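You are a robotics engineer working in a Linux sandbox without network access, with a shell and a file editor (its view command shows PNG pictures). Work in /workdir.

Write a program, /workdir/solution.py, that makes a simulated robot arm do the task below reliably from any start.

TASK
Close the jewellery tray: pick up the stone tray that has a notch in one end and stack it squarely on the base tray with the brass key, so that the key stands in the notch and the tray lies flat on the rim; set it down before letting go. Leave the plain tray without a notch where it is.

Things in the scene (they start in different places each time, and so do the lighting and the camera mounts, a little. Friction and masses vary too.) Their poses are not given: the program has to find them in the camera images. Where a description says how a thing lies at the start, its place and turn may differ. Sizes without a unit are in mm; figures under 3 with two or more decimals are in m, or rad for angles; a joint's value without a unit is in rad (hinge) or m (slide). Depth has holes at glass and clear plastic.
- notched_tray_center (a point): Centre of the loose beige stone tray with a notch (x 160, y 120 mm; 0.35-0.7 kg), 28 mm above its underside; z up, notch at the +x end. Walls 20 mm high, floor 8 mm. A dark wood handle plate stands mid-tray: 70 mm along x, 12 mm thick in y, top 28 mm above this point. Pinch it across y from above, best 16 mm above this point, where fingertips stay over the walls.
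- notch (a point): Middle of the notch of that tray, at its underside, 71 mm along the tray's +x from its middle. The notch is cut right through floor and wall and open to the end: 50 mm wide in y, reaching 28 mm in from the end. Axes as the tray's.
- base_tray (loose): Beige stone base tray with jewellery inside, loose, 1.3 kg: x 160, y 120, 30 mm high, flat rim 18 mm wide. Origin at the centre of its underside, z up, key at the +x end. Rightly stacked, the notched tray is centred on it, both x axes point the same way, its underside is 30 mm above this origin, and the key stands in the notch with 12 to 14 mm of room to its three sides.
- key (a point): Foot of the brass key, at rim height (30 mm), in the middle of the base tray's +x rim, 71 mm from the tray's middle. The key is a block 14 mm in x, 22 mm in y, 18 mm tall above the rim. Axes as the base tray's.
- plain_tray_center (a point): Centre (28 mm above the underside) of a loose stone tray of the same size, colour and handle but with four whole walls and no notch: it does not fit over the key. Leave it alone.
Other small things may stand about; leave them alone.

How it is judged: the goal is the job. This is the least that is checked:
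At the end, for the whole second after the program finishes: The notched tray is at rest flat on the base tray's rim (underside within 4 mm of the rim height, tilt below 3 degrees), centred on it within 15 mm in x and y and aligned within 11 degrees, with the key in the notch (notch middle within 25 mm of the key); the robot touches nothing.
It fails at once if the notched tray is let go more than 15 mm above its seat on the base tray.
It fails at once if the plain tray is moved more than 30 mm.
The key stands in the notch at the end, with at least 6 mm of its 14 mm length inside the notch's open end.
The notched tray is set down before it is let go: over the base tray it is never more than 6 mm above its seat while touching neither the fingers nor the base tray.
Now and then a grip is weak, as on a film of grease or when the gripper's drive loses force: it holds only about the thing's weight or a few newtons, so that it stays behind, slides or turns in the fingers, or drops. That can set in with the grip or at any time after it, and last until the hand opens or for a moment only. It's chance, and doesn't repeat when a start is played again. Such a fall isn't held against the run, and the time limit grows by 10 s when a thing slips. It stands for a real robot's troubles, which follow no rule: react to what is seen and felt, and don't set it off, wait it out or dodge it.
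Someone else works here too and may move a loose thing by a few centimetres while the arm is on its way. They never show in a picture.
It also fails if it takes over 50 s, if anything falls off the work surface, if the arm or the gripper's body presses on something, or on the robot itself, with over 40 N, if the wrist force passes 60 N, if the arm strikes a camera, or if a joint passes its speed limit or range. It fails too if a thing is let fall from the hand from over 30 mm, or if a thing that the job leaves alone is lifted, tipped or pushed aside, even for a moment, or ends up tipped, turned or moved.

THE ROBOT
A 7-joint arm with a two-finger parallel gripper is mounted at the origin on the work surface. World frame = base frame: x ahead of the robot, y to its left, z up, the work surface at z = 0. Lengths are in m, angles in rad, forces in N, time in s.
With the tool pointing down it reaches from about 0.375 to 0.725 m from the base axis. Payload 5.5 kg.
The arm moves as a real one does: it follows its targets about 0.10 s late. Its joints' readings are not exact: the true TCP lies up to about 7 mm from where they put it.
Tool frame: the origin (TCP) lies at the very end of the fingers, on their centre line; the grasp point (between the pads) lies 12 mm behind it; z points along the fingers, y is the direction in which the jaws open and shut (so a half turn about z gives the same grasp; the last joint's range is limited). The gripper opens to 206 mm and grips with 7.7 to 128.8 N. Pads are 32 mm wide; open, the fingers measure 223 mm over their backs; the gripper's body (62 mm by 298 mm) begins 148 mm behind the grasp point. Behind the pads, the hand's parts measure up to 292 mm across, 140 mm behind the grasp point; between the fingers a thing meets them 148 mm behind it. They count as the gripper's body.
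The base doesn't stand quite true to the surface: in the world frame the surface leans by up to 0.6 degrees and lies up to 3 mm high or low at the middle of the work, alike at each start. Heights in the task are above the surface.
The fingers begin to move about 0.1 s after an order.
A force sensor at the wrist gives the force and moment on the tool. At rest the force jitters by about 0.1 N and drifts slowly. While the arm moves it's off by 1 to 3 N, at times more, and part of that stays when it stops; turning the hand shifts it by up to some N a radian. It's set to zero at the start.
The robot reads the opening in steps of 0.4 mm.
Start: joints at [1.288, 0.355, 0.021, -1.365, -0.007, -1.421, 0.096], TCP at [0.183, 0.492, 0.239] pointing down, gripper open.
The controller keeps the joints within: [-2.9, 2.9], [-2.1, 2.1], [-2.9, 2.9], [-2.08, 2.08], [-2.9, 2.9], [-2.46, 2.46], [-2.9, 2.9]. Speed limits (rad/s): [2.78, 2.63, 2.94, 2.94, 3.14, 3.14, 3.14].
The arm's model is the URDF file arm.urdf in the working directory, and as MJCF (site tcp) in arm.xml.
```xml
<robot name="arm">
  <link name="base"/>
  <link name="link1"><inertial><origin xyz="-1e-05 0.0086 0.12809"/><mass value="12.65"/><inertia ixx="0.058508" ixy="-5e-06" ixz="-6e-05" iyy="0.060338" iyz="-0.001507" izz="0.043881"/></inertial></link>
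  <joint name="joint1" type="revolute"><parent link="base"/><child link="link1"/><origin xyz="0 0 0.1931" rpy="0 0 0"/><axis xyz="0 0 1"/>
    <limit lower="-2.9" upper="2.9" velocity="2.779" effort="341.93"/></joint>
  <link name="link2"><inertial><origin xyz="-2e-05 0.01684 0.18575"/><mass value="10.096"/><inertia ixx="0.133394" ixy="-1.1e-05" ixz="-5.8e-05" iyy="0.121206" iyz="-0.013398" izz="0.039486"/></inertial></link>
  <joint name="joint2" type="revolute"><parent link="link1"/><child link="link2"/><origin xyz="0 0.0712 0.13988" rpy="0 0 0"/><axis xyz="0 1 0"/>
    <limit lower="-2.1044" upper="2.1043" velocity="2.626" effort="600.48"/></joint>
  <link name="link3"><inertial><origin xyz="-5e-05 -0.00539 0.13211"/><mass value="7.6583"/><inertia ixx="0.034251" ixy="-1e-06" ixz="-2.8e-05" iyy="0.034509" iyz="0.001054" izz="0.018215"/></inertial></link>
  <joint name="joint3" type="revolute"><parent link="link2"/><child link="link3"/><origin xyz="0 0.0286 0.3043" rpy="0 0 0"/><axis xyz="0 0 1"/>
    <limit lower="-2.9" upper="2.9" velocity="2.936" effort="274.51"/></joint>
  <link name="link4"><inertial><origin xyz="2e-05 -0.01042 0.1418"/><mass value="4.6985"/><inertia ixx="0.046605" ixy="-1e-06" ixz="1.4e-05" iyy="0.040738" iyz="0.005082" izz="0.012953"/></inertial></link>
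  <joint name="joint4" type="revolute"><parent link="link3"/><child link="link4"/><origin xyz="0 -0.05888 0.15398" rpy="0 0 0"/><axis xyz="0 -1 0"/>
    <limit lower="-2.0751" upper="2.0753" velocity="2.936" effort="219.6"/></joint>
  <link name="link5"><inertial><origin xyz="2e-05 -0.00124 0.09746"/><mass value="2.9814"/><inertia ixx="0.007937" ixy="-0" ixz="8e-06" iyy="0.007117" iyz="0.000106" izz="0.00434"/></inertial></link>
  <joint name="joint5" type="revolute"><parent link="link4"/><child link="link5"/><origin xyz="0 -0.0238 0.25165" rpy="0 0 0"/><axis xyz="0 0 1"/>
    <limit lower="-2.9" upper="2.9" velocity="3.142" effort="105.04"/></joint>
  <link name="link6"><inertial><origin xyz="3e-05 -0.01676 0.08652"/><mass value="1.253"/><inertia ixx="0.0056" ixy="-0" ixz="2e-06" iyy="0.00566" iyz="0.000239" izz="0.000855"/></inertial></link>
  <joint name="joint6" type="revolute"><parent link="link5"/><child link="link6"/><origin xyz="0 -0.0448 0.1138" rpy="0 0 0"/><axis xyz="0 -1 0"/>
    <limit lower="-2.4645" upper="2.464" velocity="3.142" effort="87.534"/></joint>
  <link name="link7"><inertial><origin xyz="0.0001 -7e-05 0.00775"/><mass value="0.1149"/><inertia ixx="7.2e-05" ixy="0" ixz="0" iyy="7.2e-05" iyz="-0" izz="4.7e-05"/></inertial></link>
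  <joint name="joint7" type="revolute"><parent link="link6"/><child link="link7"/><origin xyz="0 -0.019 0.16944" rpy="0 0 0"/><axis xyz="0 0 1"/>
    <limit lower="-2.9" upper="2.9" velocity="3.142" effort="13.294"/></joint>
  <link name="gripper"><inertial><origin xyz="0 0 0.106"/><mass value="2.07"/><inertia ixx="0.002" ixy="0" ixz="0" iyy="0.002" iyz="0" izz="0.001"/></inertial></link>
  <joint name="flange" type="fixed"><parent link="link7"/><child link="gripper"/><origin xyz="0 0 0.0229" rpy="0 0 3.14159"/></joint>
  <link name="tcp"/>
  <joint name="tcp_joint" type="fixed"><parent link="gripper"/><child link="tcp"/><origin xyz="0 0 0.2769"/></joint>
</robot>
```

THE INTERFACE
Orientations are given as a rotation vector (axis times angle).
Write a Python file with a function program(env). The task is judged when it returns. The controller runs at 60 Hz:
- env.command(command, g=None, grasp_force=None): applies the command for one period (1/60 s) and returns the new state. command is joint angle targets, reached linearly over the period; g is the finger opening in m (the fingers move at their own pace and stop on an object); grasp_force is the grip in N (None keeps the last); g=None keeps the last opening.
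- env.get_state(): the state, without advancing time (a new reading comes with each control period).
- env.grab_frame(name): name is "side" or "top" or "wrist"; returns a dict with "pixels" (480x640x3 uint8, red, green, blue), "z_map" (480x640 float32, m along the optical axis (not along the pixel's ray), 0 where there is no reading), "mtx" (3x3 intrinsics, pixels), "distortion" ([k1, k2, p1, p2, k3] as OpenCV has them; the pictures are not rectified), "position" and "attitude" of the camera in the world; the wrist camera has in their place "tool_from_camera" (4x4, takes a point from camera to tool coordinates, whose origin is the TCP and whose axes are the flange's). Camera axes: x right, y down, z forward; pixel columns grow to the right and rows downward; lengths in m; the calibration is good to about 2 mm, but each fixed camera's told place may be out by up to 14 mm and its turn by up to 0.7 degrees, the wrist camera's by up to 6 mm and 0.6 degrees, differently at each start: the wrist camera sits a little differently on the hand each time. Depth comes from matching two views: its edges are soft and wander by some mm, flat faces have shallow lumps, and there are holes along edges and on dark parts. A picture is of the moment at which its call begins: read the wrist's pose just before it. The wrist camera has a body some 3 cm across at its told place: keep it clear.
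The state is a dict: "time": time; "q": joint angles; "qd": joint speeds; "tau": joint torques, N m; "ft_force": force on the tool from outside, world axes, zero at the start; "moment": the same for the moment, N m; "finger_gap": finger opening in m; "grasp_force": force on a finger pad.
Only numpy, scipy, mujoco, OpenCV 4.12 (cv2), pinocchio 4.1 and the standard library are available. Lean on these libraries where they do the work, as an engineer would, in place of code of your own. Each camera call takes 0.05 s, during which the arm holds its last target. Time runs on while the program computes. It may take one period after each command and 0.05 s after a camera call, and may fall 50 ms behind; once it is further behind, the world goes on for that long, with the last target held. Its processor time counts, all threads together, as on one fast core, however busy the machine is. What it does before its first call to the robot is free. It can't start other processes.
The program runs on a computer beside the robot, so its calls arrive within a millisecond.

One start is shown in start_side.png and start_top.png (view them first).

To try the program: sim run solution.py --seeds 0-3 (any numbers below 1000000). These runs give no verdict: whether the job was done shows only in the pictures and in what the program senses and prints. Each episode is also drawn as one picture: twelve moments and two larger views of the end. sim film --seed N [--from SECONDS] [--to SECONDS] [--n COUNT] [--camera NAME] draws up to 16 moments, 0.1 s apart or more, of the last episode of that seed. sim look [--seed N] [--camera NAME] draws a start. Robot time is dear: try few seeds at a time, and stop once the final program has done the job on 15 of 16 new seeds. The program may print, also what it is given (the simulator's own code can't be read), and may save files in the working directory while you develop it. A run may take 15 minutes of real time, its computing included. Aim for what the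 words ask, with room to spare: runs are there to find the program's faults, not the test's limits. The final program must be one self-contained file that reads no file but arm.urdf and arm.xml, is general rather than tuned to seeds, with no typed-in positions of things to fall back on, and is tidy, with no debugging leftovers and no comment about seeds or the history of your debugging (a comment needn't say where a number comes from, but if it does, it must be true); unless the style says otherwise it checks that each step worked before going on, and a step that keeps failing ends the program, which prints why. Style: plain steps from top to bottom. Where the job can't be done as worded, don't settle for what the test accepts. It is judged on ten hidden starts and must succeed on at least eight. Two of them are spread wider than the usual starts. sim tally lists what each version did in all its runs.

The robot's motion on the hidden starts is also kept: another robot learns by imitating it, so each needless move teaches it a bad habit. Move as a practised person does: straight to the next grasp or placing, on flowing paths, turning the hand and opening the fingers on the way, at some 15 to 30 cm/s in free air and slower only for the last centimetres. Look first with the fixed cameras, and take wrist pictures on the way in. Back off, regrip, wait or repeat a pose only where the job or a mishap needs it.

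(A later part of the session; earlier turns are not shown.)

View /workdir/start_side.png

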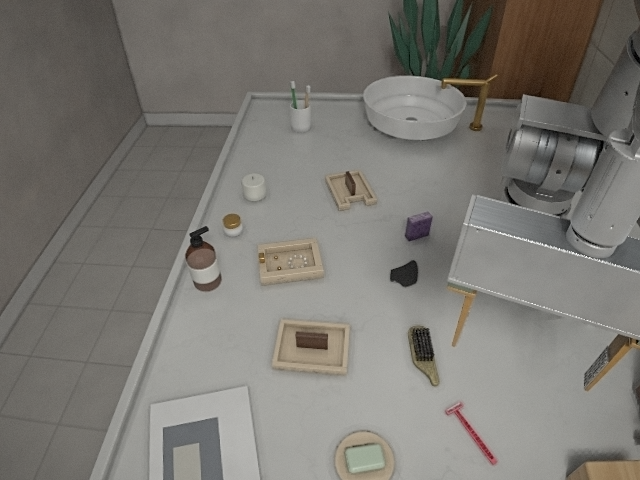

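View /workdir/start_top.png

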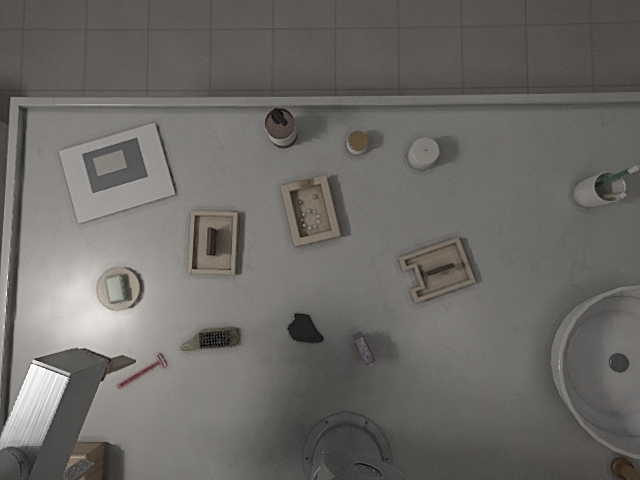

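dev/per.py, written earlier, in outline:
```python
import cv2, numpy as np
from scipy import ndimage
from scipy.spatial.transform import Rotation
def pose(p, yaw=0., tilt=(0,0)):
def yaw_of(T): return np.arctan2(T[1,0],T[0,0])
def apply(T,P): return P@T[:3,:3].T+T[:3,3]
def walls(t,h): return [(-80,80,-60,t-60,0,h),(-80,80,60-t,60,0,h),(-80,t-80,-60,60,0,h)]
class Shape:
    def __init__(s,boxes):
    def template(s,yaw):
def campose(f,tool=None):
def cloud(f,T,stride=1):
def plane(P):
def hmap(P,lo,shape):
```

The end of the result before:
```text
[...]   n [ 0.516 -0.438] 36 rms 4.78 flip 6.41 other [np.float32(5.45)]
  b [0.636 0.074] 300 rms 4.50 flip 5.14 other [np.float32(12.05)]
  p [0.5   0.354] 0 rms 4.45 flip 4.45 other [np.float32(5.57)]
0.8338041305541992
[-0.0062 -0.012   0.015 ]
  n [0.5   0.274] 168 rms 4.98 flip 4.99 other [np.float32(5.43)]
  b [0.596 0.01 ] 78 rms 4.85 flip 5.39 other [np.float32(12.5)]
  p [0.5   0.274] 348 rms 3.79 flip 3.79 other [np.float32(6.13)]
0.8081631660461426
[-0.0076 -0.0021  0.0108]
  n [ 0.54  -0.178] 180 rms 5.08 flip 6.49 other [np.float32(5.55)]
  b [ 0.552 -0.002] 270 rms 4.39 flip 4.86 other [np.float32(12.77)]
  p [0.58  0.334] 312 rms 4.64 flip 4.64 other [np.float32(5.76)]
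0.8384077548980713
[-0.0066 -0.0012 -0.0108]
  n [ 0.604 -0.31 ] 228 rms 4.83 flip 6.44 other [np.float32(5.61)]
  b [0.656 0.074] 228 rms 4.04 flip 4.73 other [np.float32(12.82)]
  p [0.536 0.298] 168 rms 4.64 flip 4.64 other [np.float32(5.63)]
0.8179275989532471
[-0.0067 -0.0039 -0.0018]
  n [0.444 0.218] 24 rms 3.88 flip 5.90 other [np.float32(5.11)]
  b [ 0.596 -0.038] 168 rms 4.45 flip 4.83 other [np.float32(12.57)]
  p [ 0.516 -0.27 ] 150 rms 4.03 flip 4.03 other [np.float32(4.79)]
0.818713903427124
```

```bash
cd /workdir; cat > dev/t2.py <<'E'
import sys;sys.path.insert(0,'dev')
from per import *
import pickle,glob,time
from scipy.optimize import minimize
S=dict(n=Shape(NOTCHED),b=Shape(BASE),p=Shape(PLAIN))
G=[dict(n=(.54,-.21,306),b=(.636,.014,96),p=(.516,.35,330)),dict(n=(.516,-.438,36),b=(.636,.074,300),p=(.5,.354,0)),None,dict(n=(.54,-.178,180),b=(.552,0,270),p=(.58,.334,312)),dict(n=(.604,-.31,228),b=(.656,.074,228),p=(.536,.298,168)),dict(n=(.444,.218,24),b=(.596,-.038,168),p=(.516,-.27,150))]
acc={k:[] for k in S}
for f,g in zip(sorted(glob.glob('dev/cap_*.pkl')),G):
    if not g: continue
    D=pickle.load(open(f,'rb'))
    P=cloud(D['top'],campose(D['top']));P=P[(P[:,0]>.2)&(P[:,0]<.85)&(abs(P[:,1])<.65)];c=plane(P);P[:,2]-=P[:,:2]@c[:2]+c[2]
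    for k,s in S.items():
        x0=np.array([g[k][0]*1e3,g[k][1]*1e3,g[k][2]]);Q=P[np.hypot(*(P[:,:2]-x0[:2]/1e3).T)<.11];o=[]
        for sg in(3,4,5,6):
            soft=cv2.GaussianBlur(s.top,(0,0),sg)
            def loc(x): return apply(np.linalg.inv(pose([x[0]/1e3,x[1]/1e3,0],np.radians(x[2]))),Q)
            def cost(x):
                L=loc(x);return np.sqrt(np.mean((ndimage.map_coordinates(soft,(L[:,:2]*1e3+120).T,order=1)-L[:,2])**2))*1e3
            r=minimize(cost,x0,method='Powell');o.append(round(r.fun,2))
        print(k,o,r.x.round(1));acc[k].append(loc(r.x))
ims=[]
for k in S:
    L=np.vstack(acc[k]);L[:,:2]*=2;H,K=hmap(L,np.array([-.22,-.22]),(110,110))
    ims.append(cv2.resize(cv2.applyColorMap(np.clip((H+.005)/.065*255,0,255).astype(np.uint8),cv2.COLORMAP_TURBO),None,fx=5,fy=5,interpolation=0))
    print(k,(H[:,52:59].sum(1)/np.maximum(K[:,52:59].sum(1),1)*1e3).round().astype(int))
cv2.imwrite('dev/a.png',np.hstack(ims))
E
python3 dev/t2.py
```

View /workdir/dev/a.png

```text
n [np.float64(3.85), np.float64(3.76), np.float64(3.89), np.float64(4.16)] [ 540.6 -210.2  307.6]
b [np.float64(3.91), np.float64(3.76), np.float64(3.82), np.float64(4.03)] [637.3  13.   98.1]
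p [np.float64(3.94), np.float64(3.89), np.float64(3.99), np.float64(4.21)] [515.5 348.  331.8]
n [np.float64(4.82), np.float64(4.7), np.float64(4.75), np.float64(4.92)] [ 515.3 -436.3   35.8]
b [np.float64(3.77), np.float64(3.67), np.float64(3.76), np.float64(3.99)] [635.5  76.1 301.4]
p [np.float64(4.25), np.float64(4.2), np.float64(4.31), np.float64(4.53)] [500.8 354.6   2.5]
n [np.float64(6.68), np.float64(6.58), np.float64(6.62), np.float64(6.74)] [ 538.7 -178.2  182.9]
b [np.float64(3.56), np.float64(3.47), np.float64(3.58), np.float64(3.86)] [ 5.524e+02 -2.000e-01  2.693e+02]
p [np.float64(4.09), np.float64(4.06), np.float64(4.2), np.float64(4.46)] [581.4 332.6 309.4]
n [np.float64(4.8), np.float64(4.69), np.float64(4.74), np.float64(4.91)] [ 602.7 -311.3  230.6]
b [np.float64(3.53), np.float64(3.43), np.float64(3.53), np.float64(3.79)] [657.1  72.3 228.5]
p [np.float64(4.0), np.float64(3.92), np.float64(4.03), np.float64(4.27)] [534.2 299.1 165.7]
n [np.float64(3.59), np.float64(3.48), np.float64(3.61), np.float64(3.89)] [443.3 218.5  25.6]
b [np.float64(3.55), np.float64(3.44), np.float64(3.52), np.float64(3.76)] [598.  -38.7 167. ]
p [np.float64(3.83), np.float64(3.78), np.float64(3.91), np.float64(4.16)] [ 517.  -268.8  149.2]
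n [ 1  0  1 -1 -1  0  0 -1 -1  0  0  1  2  4  6 14 14 17 16 16 14 12  8  9
  8  7  8  8  8  8  7  9  9 10  9 13 11 20 29 38 42 47 47 48 49 48 45 49
 47 49 46 48 50 50 48 47 48 45 48 45 45 46 46 47 47 45 46 45 48 47 44 37
 30 22 16 15 18 19 17 18 14 11  6  3  2  1  1  0  0  0 -1  0 -1 -2 -2  0
 -2 -1 -1 -2 -1  0 -2 -1  0 -1  0 -1  0 -1]
b [ 1 -1  0  0  0  0  0  1  1  1  2  5  7 11 14 22 23 26 28 27 28 29 27 24
 19 13  8  7  7  7  6  7  8  9  9  9 10  9  8  7  9  8  8  8  7  8  8  8
  8  6  7  8  9  8  8  9 10  7  9  8  7  9  8  8  9 10  9  9  8  7  9  9
  9  8  8  8  9  9  9  8  8  9  9 11 14 17 19 24 34 41 45 45 46 42 36 29
 15 12  3  4  0  0 -1 -1  0  0 -1 -1 -1 -1]
p [-2 -2 -2 -3  0 -1  0 -1  0  0  1  1  3  6  9 10 14 16 17 18 16 12 11 10
  8  8  8  7  8  8  8  8  8 10 11 14 18 23 31 38 45 45 48 46 47 49 47 47
 47 48 47 47 45 46 47 46 46 46 46 47 49 48 46 49 49 48 48 51 50 48 44 41
 31 21 16  9  8  9  7  8  8  8  7  8  8  7  7  8  9 11 13 16 16 16 15  9
  7  3  0  1  0 -2  0 -1 -1  0 -1  0  0  0]
```

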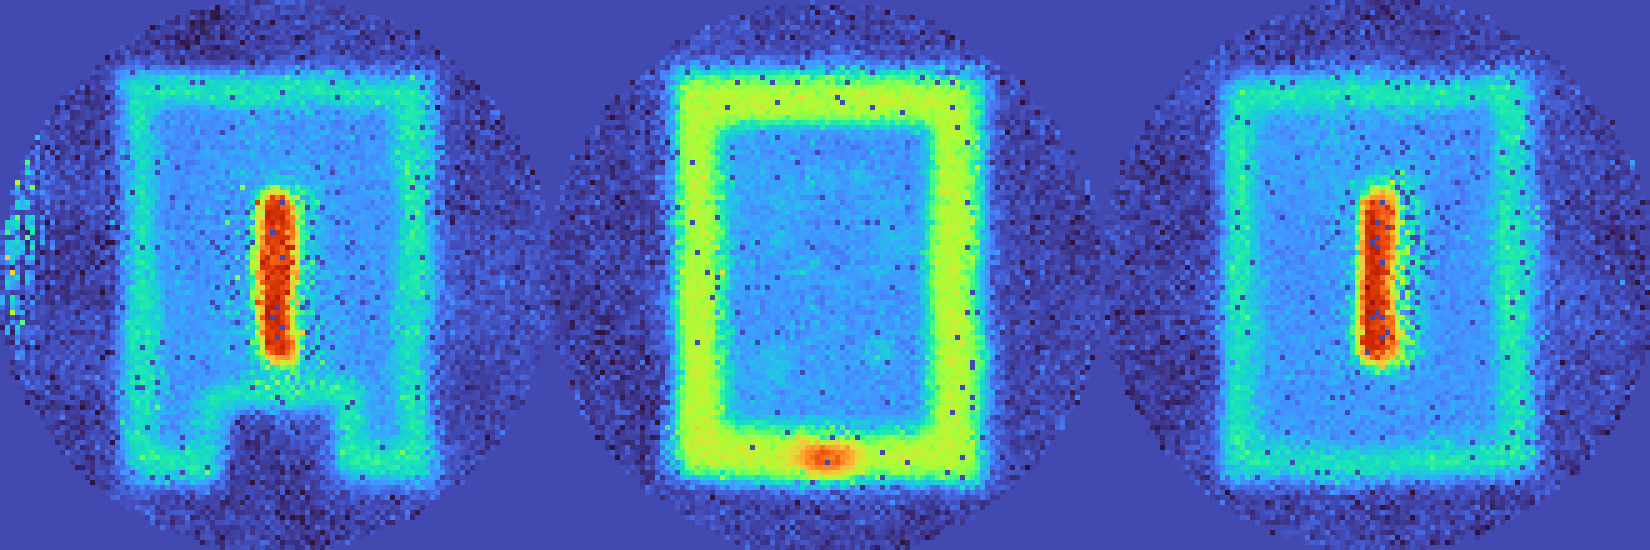

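```bash
cd /workdir; cat > dev/mot.py <<'E'
import mujoco
from collections import deque
DT=1/60
FLIP=np.diag([1.,-1,-1,1])
class Arm:
    def __init__(s,env):
        s.env=env;s.m=mujoco.MjModel.from_xml_path('arm.xml');s.d=mujoco.MjData(s.m)
        s.state=env.get_state();s.q=np.array(s.state['q']);T=s.fk(s.q)
        s.lead=np.r_[T[:3,3],yaw_of(T),0,0];s.w=np.hanning(32)[1:-1];s.w/=s.w.sum()
        s.trail=deque([s.lead]*30,30);s.route=[];s.g=None;s.f=None
    def fk(s,q):
        s.d.qpos[:]=q;mujoco.mj_kinematics(s.m,s.d);T=np.eye(4);T[:3,:3]=s.d.site_xmat[0].reshape(3,3);T[:3,3]=s.d.site_xpos[0];return T@FLIP
    def ik(s,T,q):
        J=np.zeros((6,7))
        for _ in range(2):
            C=s.fk(q);mujoco.mj_comPos(s.m,s.d);mujoco.mj_jacSite(s.m,s.d,J[:3],J[3:],0)
            e=np.r_[T[:3,3]-C[:3,3],Rotation.from_matrix(T[:3,:3]@C[:3,:3].T).as_rotvec()]
            q=q+np.linalg.lstsq(np.vstack([J,np.eye(7)[2]*.01]),np.r_[e,(.02-q[2])*.01],rcond=None)[0]
        return q
    def step(s):
        left=DT
        while s.route and left>0:
            goal,v=s.route[0];d=goal-s.lead;need=max(np.linalg.norm(d[:3])/v,np.abs(d[3:]).max()/1.5)
            if need<=left: s.lead=goal;s.route.pop(0)
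            else: s.lead=s.lead+d*left/need
            left-=need
        s.trail.append(s.lead);s.ref=s.w@np.array(s.trail)
        s.q=s.ik(pose(s.ref[:3],s.ref[3],s.ref[4:]),s.q)
        s.state=s.env.command(s.q,s.g,s.f);LOG.append((s.state,s.q,s.ref))
    def busy(s): return bool(s.route) or np.abs(s.trail[0]-s.lead).max()>1e-9
LOG=[];FR=[]
def program(env):
    import pickle
    a=Arm(env)
    def snap(n,tag):
        st=env.get_state();FR.append((n,tag,st,a.fk(st['q']),env.grab_frame(n)))
    def run(route,tag,every=0,cams=('wrist',),guard=False):
        a.route=[(np.array(p,float),v) for p,v in route];i=0;f0=a.state['ft_force'][2]
        while a.busy():
            a.step();i+=1
            if every and i%every==0: snap(cams[(i//every)%len(cams)],tag)
            if guard and a.state['ft_force'][2]-f0>8:
                a.route=[];a.lead=a.ref;a.trail=deque([a.lead]*30,30)
    def wait(n):
        for _ in range(n):a.step()
    for n in('top','side','wrist'):snap(n,'start')
    x,y,yw=N;a.g=.06;a.f=60
    run([([.46,.15,.2,(yw+1.2)/2,0,0],.28),([x,y,.13,yw,0,0],.28),([x,y,.09,yw,0,0],.15)],'app',30)
    wait(10)
    for n in('top','side','wrist'):snap(n,'hover')
    run([([x,y,.034,yw,0,0],.08)],'down',20,guard=True)
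    a.g=0;wait(50)
    for n in('top','side','wrist'):snap(n,'grip')
    X,Y,YW=B
    run([([x,y,.115,yw,0,0],.15),([X,Y,.115,YW,0,0],.2)],'carry',20,('wrist','side'))
    wait(10)
    for n in('top','side','wrist'):snap(n,'over')
    run([([X,Y,.05,YW,0,0],.03)],'place',guard=True);wait(10)
    for n in('top','side','wrist'):snap(n,'down')
    a.g=.06;wait(30)
    run([([X,Y,.18,YW,0,0],.15)],'up');wait(10)
    for n in('top','side','wrist'):snap(n,'end')
    pickle.dump((LOG,FR),open('dev/run0.pkl','wb'))
E
python3 - <<'E'
import pickle,glob
for f in sorted(glob.glob('/workdir/dev/cap_*.pkl')): print(pickle.load(open(f,'rb'))['top']['position'])
E
(cat dev/per.py dev/mot.py; echo 'N=(.5406,-.2102,np.radians(307.6-360));B=(.6373,.013,np.radians(98.1))') > dev/try.py; sim run dev/try.py --seeds 0; ls pics
```

```text
[0.44009998 0.06366129 1.22389722]
[0.42174609 0.05093356 1.20822996]
[0.45323626 0.04814552 1.220914  ]
[0.44996286 0.0375825  1.19280427]
[0.4259235  0.03743267 1.20585168]
[0.43761578 0.05950952 1.19672299]
seed 0: stopped at 5.26 s: the force at the wrist passed 60 N (5.26 s)
  peaks (forces smoothed over 0.04 s; joint_speed as a share of its limit): {'wrist_N': 78.04, 'joint_speed': 0.23}
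seed 0 drawn, picture: /workdir/pics/film_7_0.png
1 run
film_7_0.png
```

```bash
cd /workdir; sim run dev/try.py --seeds 2; ls pics; cat > dev/v2.py <<'E'
import pickle,numpy as np,cv2
LOG,FR=pickle.load(open('dev/run0.pkl','rb'))
for i,f in enumerate(FR):print(i,f[0],f[1],round(f[2]['time'],2),f[3][:3,3].round(3))
t=np.array([l[0]['time'] for l in LOG])
def plot(Y,title):
    im=np.full((250,1800,3),255,np.uint8);lo,hi=Y.min(),Y.max()
    for k in range(Y.shape[1]):
        cv2.polylines(im,[np.c_[t/t[-1]*1790,240-(Y[:,k]-lo)/(hi-lo)*220].astype(np.int32)],False,[(0,0,255),(0,150,0),(255,0,0),(0,0,0)][k%4])
    cv2.putText(im,'%s %.3f..%.3f T=%.1f'%(title,lo,hi,t[-1]),(5,15),0,.5,(0,0,0));return im
g=lambda k:np.array([l[0][k] for l in LOG]).reshape(len(LOG),-1)
cv2.imwrite('dev/a.png',np.vstack([plot(g('qd')[:,[0,1,3,6]],'qd'),plot(g('ft_force'),'F'),plot(g('moment'),'M'),plot(g('finger_gap'),'gap'),plot(g('grasp_force'),'gf')]))
W=[cv2.resize(f[4]['pixels'][:320,:,::-1],None,fx=.7,fy=.7) for f in FR if f[0]=='wrist'][-20:]
W+=[W[0]*0]*(-len(W)%4)
cv2.imwrite('dev/b.png',np.vstack([np.hstack(W[i:i+4]) for i in range(0,len(W),4)]))
E
python3 dev/v2.py
```

View /workdir/dev/a.png

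View /workdir/dev/b.png

```text
seed 2: stopped at 14.18 s: the program stopped with an error, or used up its computing time (14.18 s)
  peaks (forces smoothed over 0.04 s; joint_speed as a share of its limit): {'wrist_N': 17.43, 'joint_speed': 0.41}; upsets: ['notched_tray was moved 19 mm at 3.2 s']
  printed:
    Traceback (most recent call last):
      File "/workdir/dev/try.py", line 123, in program
        pickle.dump((LOG,FR),open('dev/run0.pkl','wb'))
        ~~~~~~~~~~~^^^^^^^^^^^^^^^^^^^^^^^^^^^^^^^^^^^^
    OSError: [Errno 27] File too large
seed 2 drawn, picture: /workdir/pics/film_8_2.png
1 run
film_7_0.png
film_8_2.png
Traceback (most recent call last):
  File "/workdir/dev/v2.py", line 2, in <module>
    LOG,FR=pickle.load(open('dev/run0.pkl','rb'))
           ~~~~~~~~~~~^^^^^^^^^^^^^^^^^^^^^^^^^^^
_pickle.UnpicklingError: pickle data was truncated
```

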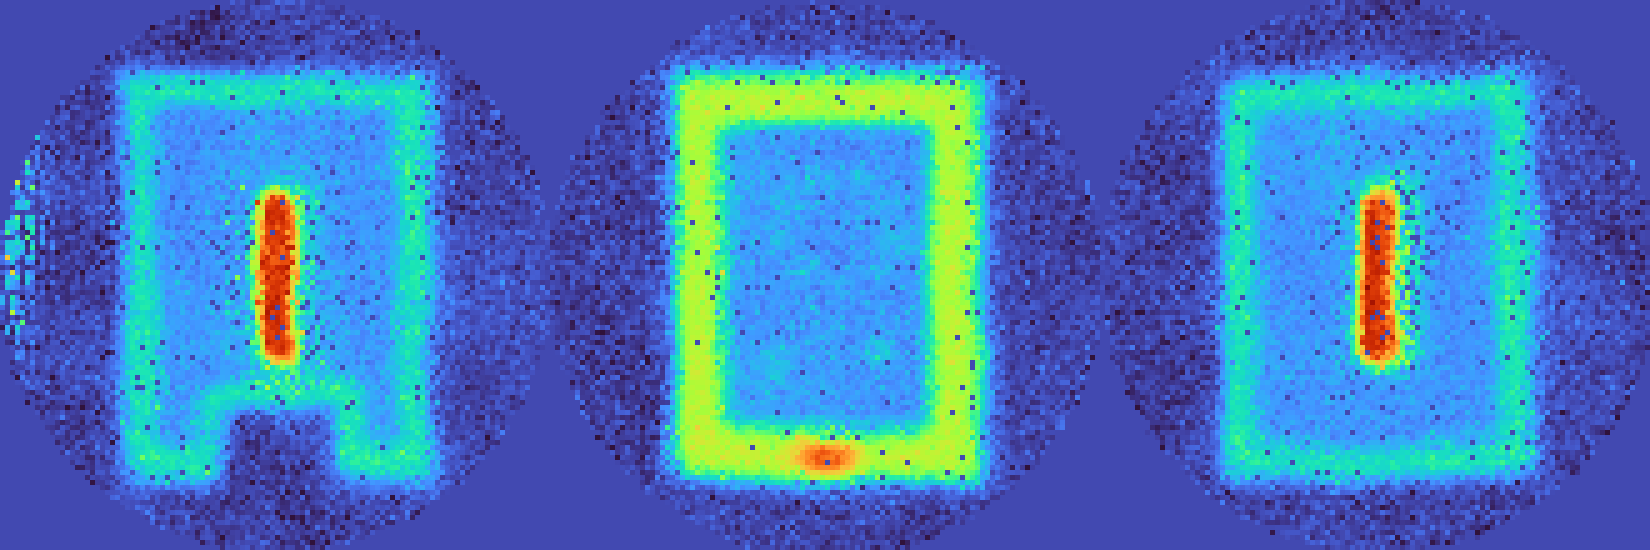

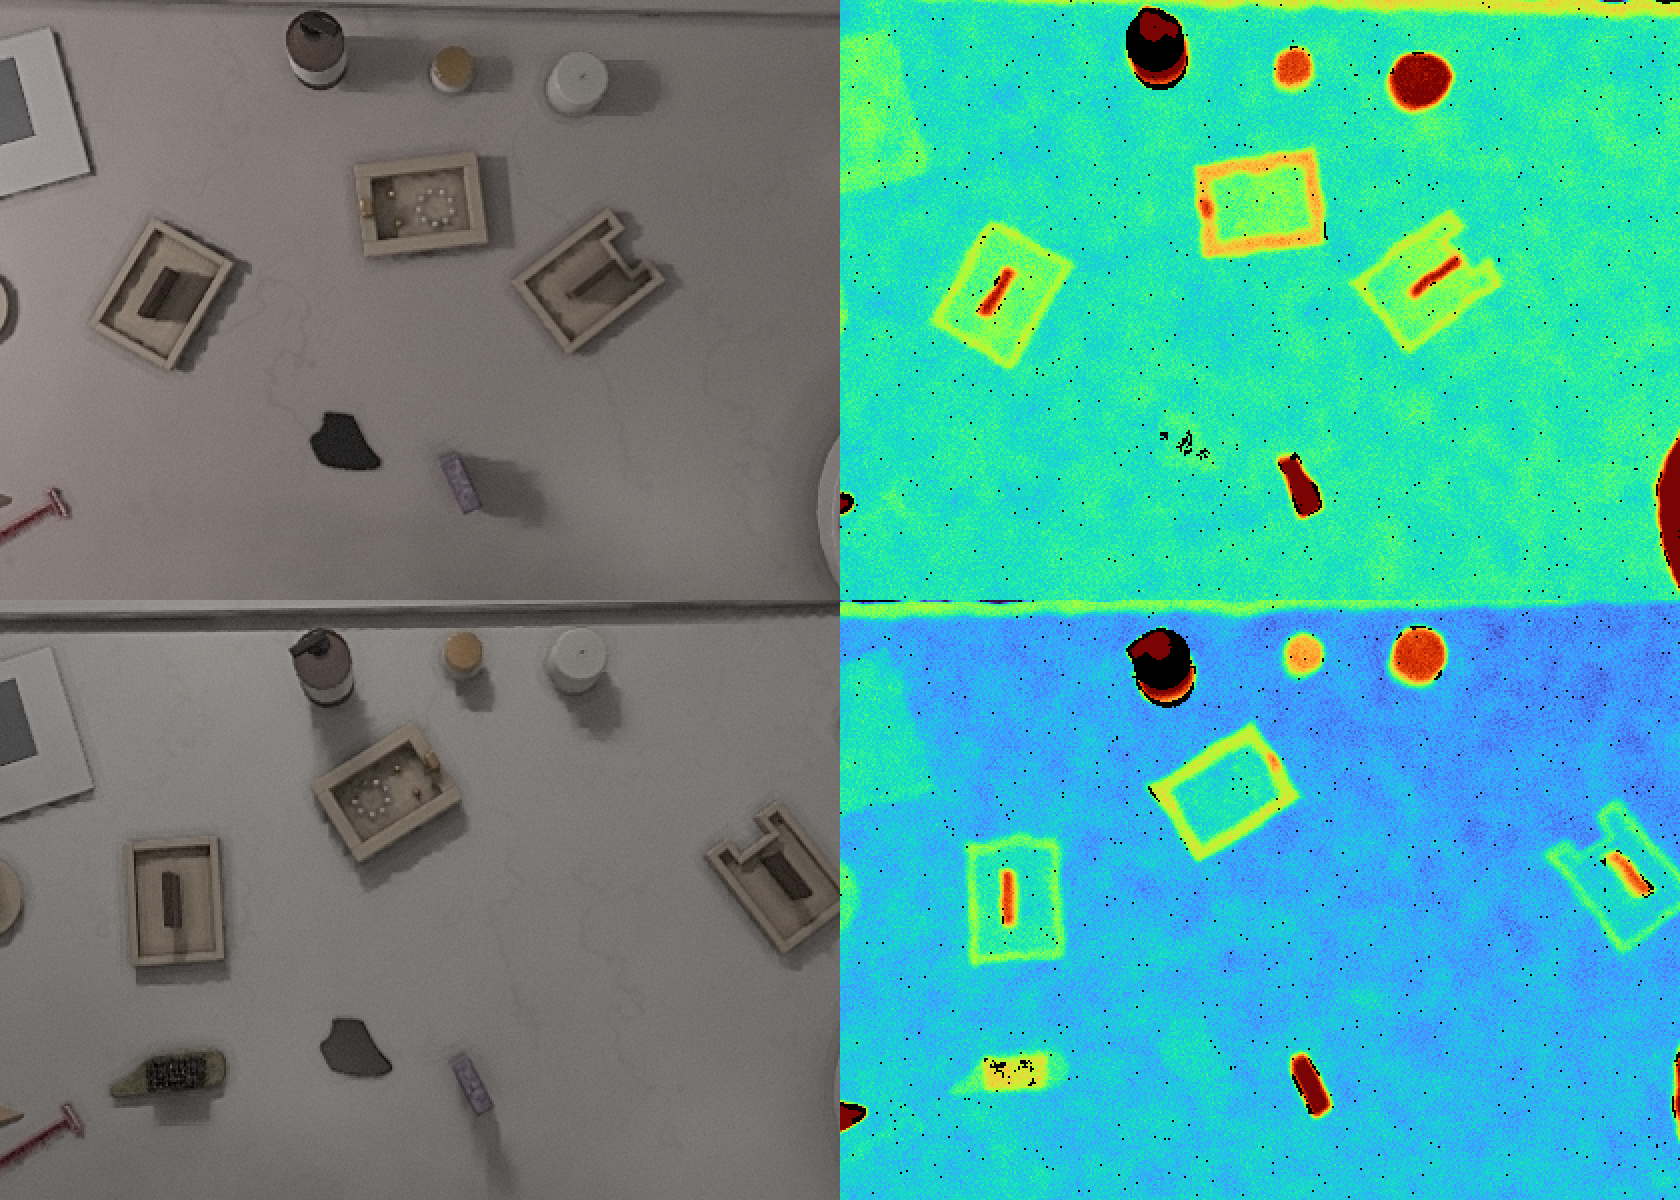

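```bash
cd /workdir; ls -la dev/run0.pkl; python3 - <<'E'
import pickle
u=pickle._Unpickler(open('dev/run0.pkl','rb'))
try:u.load()
except Exception as e:print(repr(e))
st=u.metastack+[u.stack]
print([len(s) for s in st])
LOG=st[0][0];FR=[x for x in st[1] if isinstance(x,tuple)]
print(len(LOG),len(FR));pickle.dump((LOG,FR),open('dev/run0.pkl','wb'))
E
python3 dev/v2.py
```

View /workdir/dev/a.png

View /workdir/dev/b.png

View /workdir/pics/film_8_2.png

```text
-rw-r--r-- 1 agent agent 67108864 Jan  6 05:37 dev/run0.pkl
EOFError()
[2, 30, 5, 4, 5]
743 30
0 top start 0.0 [0.183 0.492 0.238]
1 side start 0.05 [0.183 0.492 0.238]
2 wrist start 0.1 [0.183 0.492 0.238]
3 wrist app 0.65 [0.209 0.457 0.233]
4 wrist app 1.2 [0.299 0.347 0.222]
5 wrist app 1.75 [0.386 0.239 0.212]
6 wrist app 2.3 [0.463 0.126 0.197]
7 wrist app 2.85 [ 0.491 -0.007  0.171]
8 wrist app 3.4 [ 0.522 -0.139  0.145]
9 wrist app 3.95 [ 0.541 -0.21   0.098]
10 top hover 4.35 [ 0.539 -0.211  0.09 ]
11 side hover 4.4 [ 0.539 -0.211  0.09 ]
12 wrist hover 4.45 [ 0.539 -0.21   0.09 ]
13 wrist down 4.83 [ 0.543 -0.211  0.088]
14 wrist down 5.22 [ 0.541 -0.21   0.063]
15 wrist down 5.6 [ 0.541 -0.21   0.039]
16 top grip 6.67 [ 0.54  -0.21   0.034]
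17 side grip 6.72 [ 0.54  -0.21   0.034]
18 wrist grip 6.77 [ 0.54  -0.21   0.034]
19 side carry 7.15 [ 0.539 -0.21   0.035]
20 wrist carry 7.53 [ 0.541 -0.211  0.084]
21 side carry 7.92 [ 0.547 -0.197  0.115]
22 wrist carry 8.3 [ 0.566 -0.155  0.119]
23 side carry 8.68 [ 0.585 -0.112  0.119]
24 wrist carry 9.07 [ 0.603 -0.069  0.119]
25 side carry 9.45 [ 0.622 -0.026  0.119]
26 wrist carry 9.83 [0.638 0.01  0.119]
27 top over 10.17 [0.638 0.013 0.117]
28 side over 10.22 [0.638 0.013 0.117]
29 wrist over 10.27 [0.638 0.013 0.116]
```

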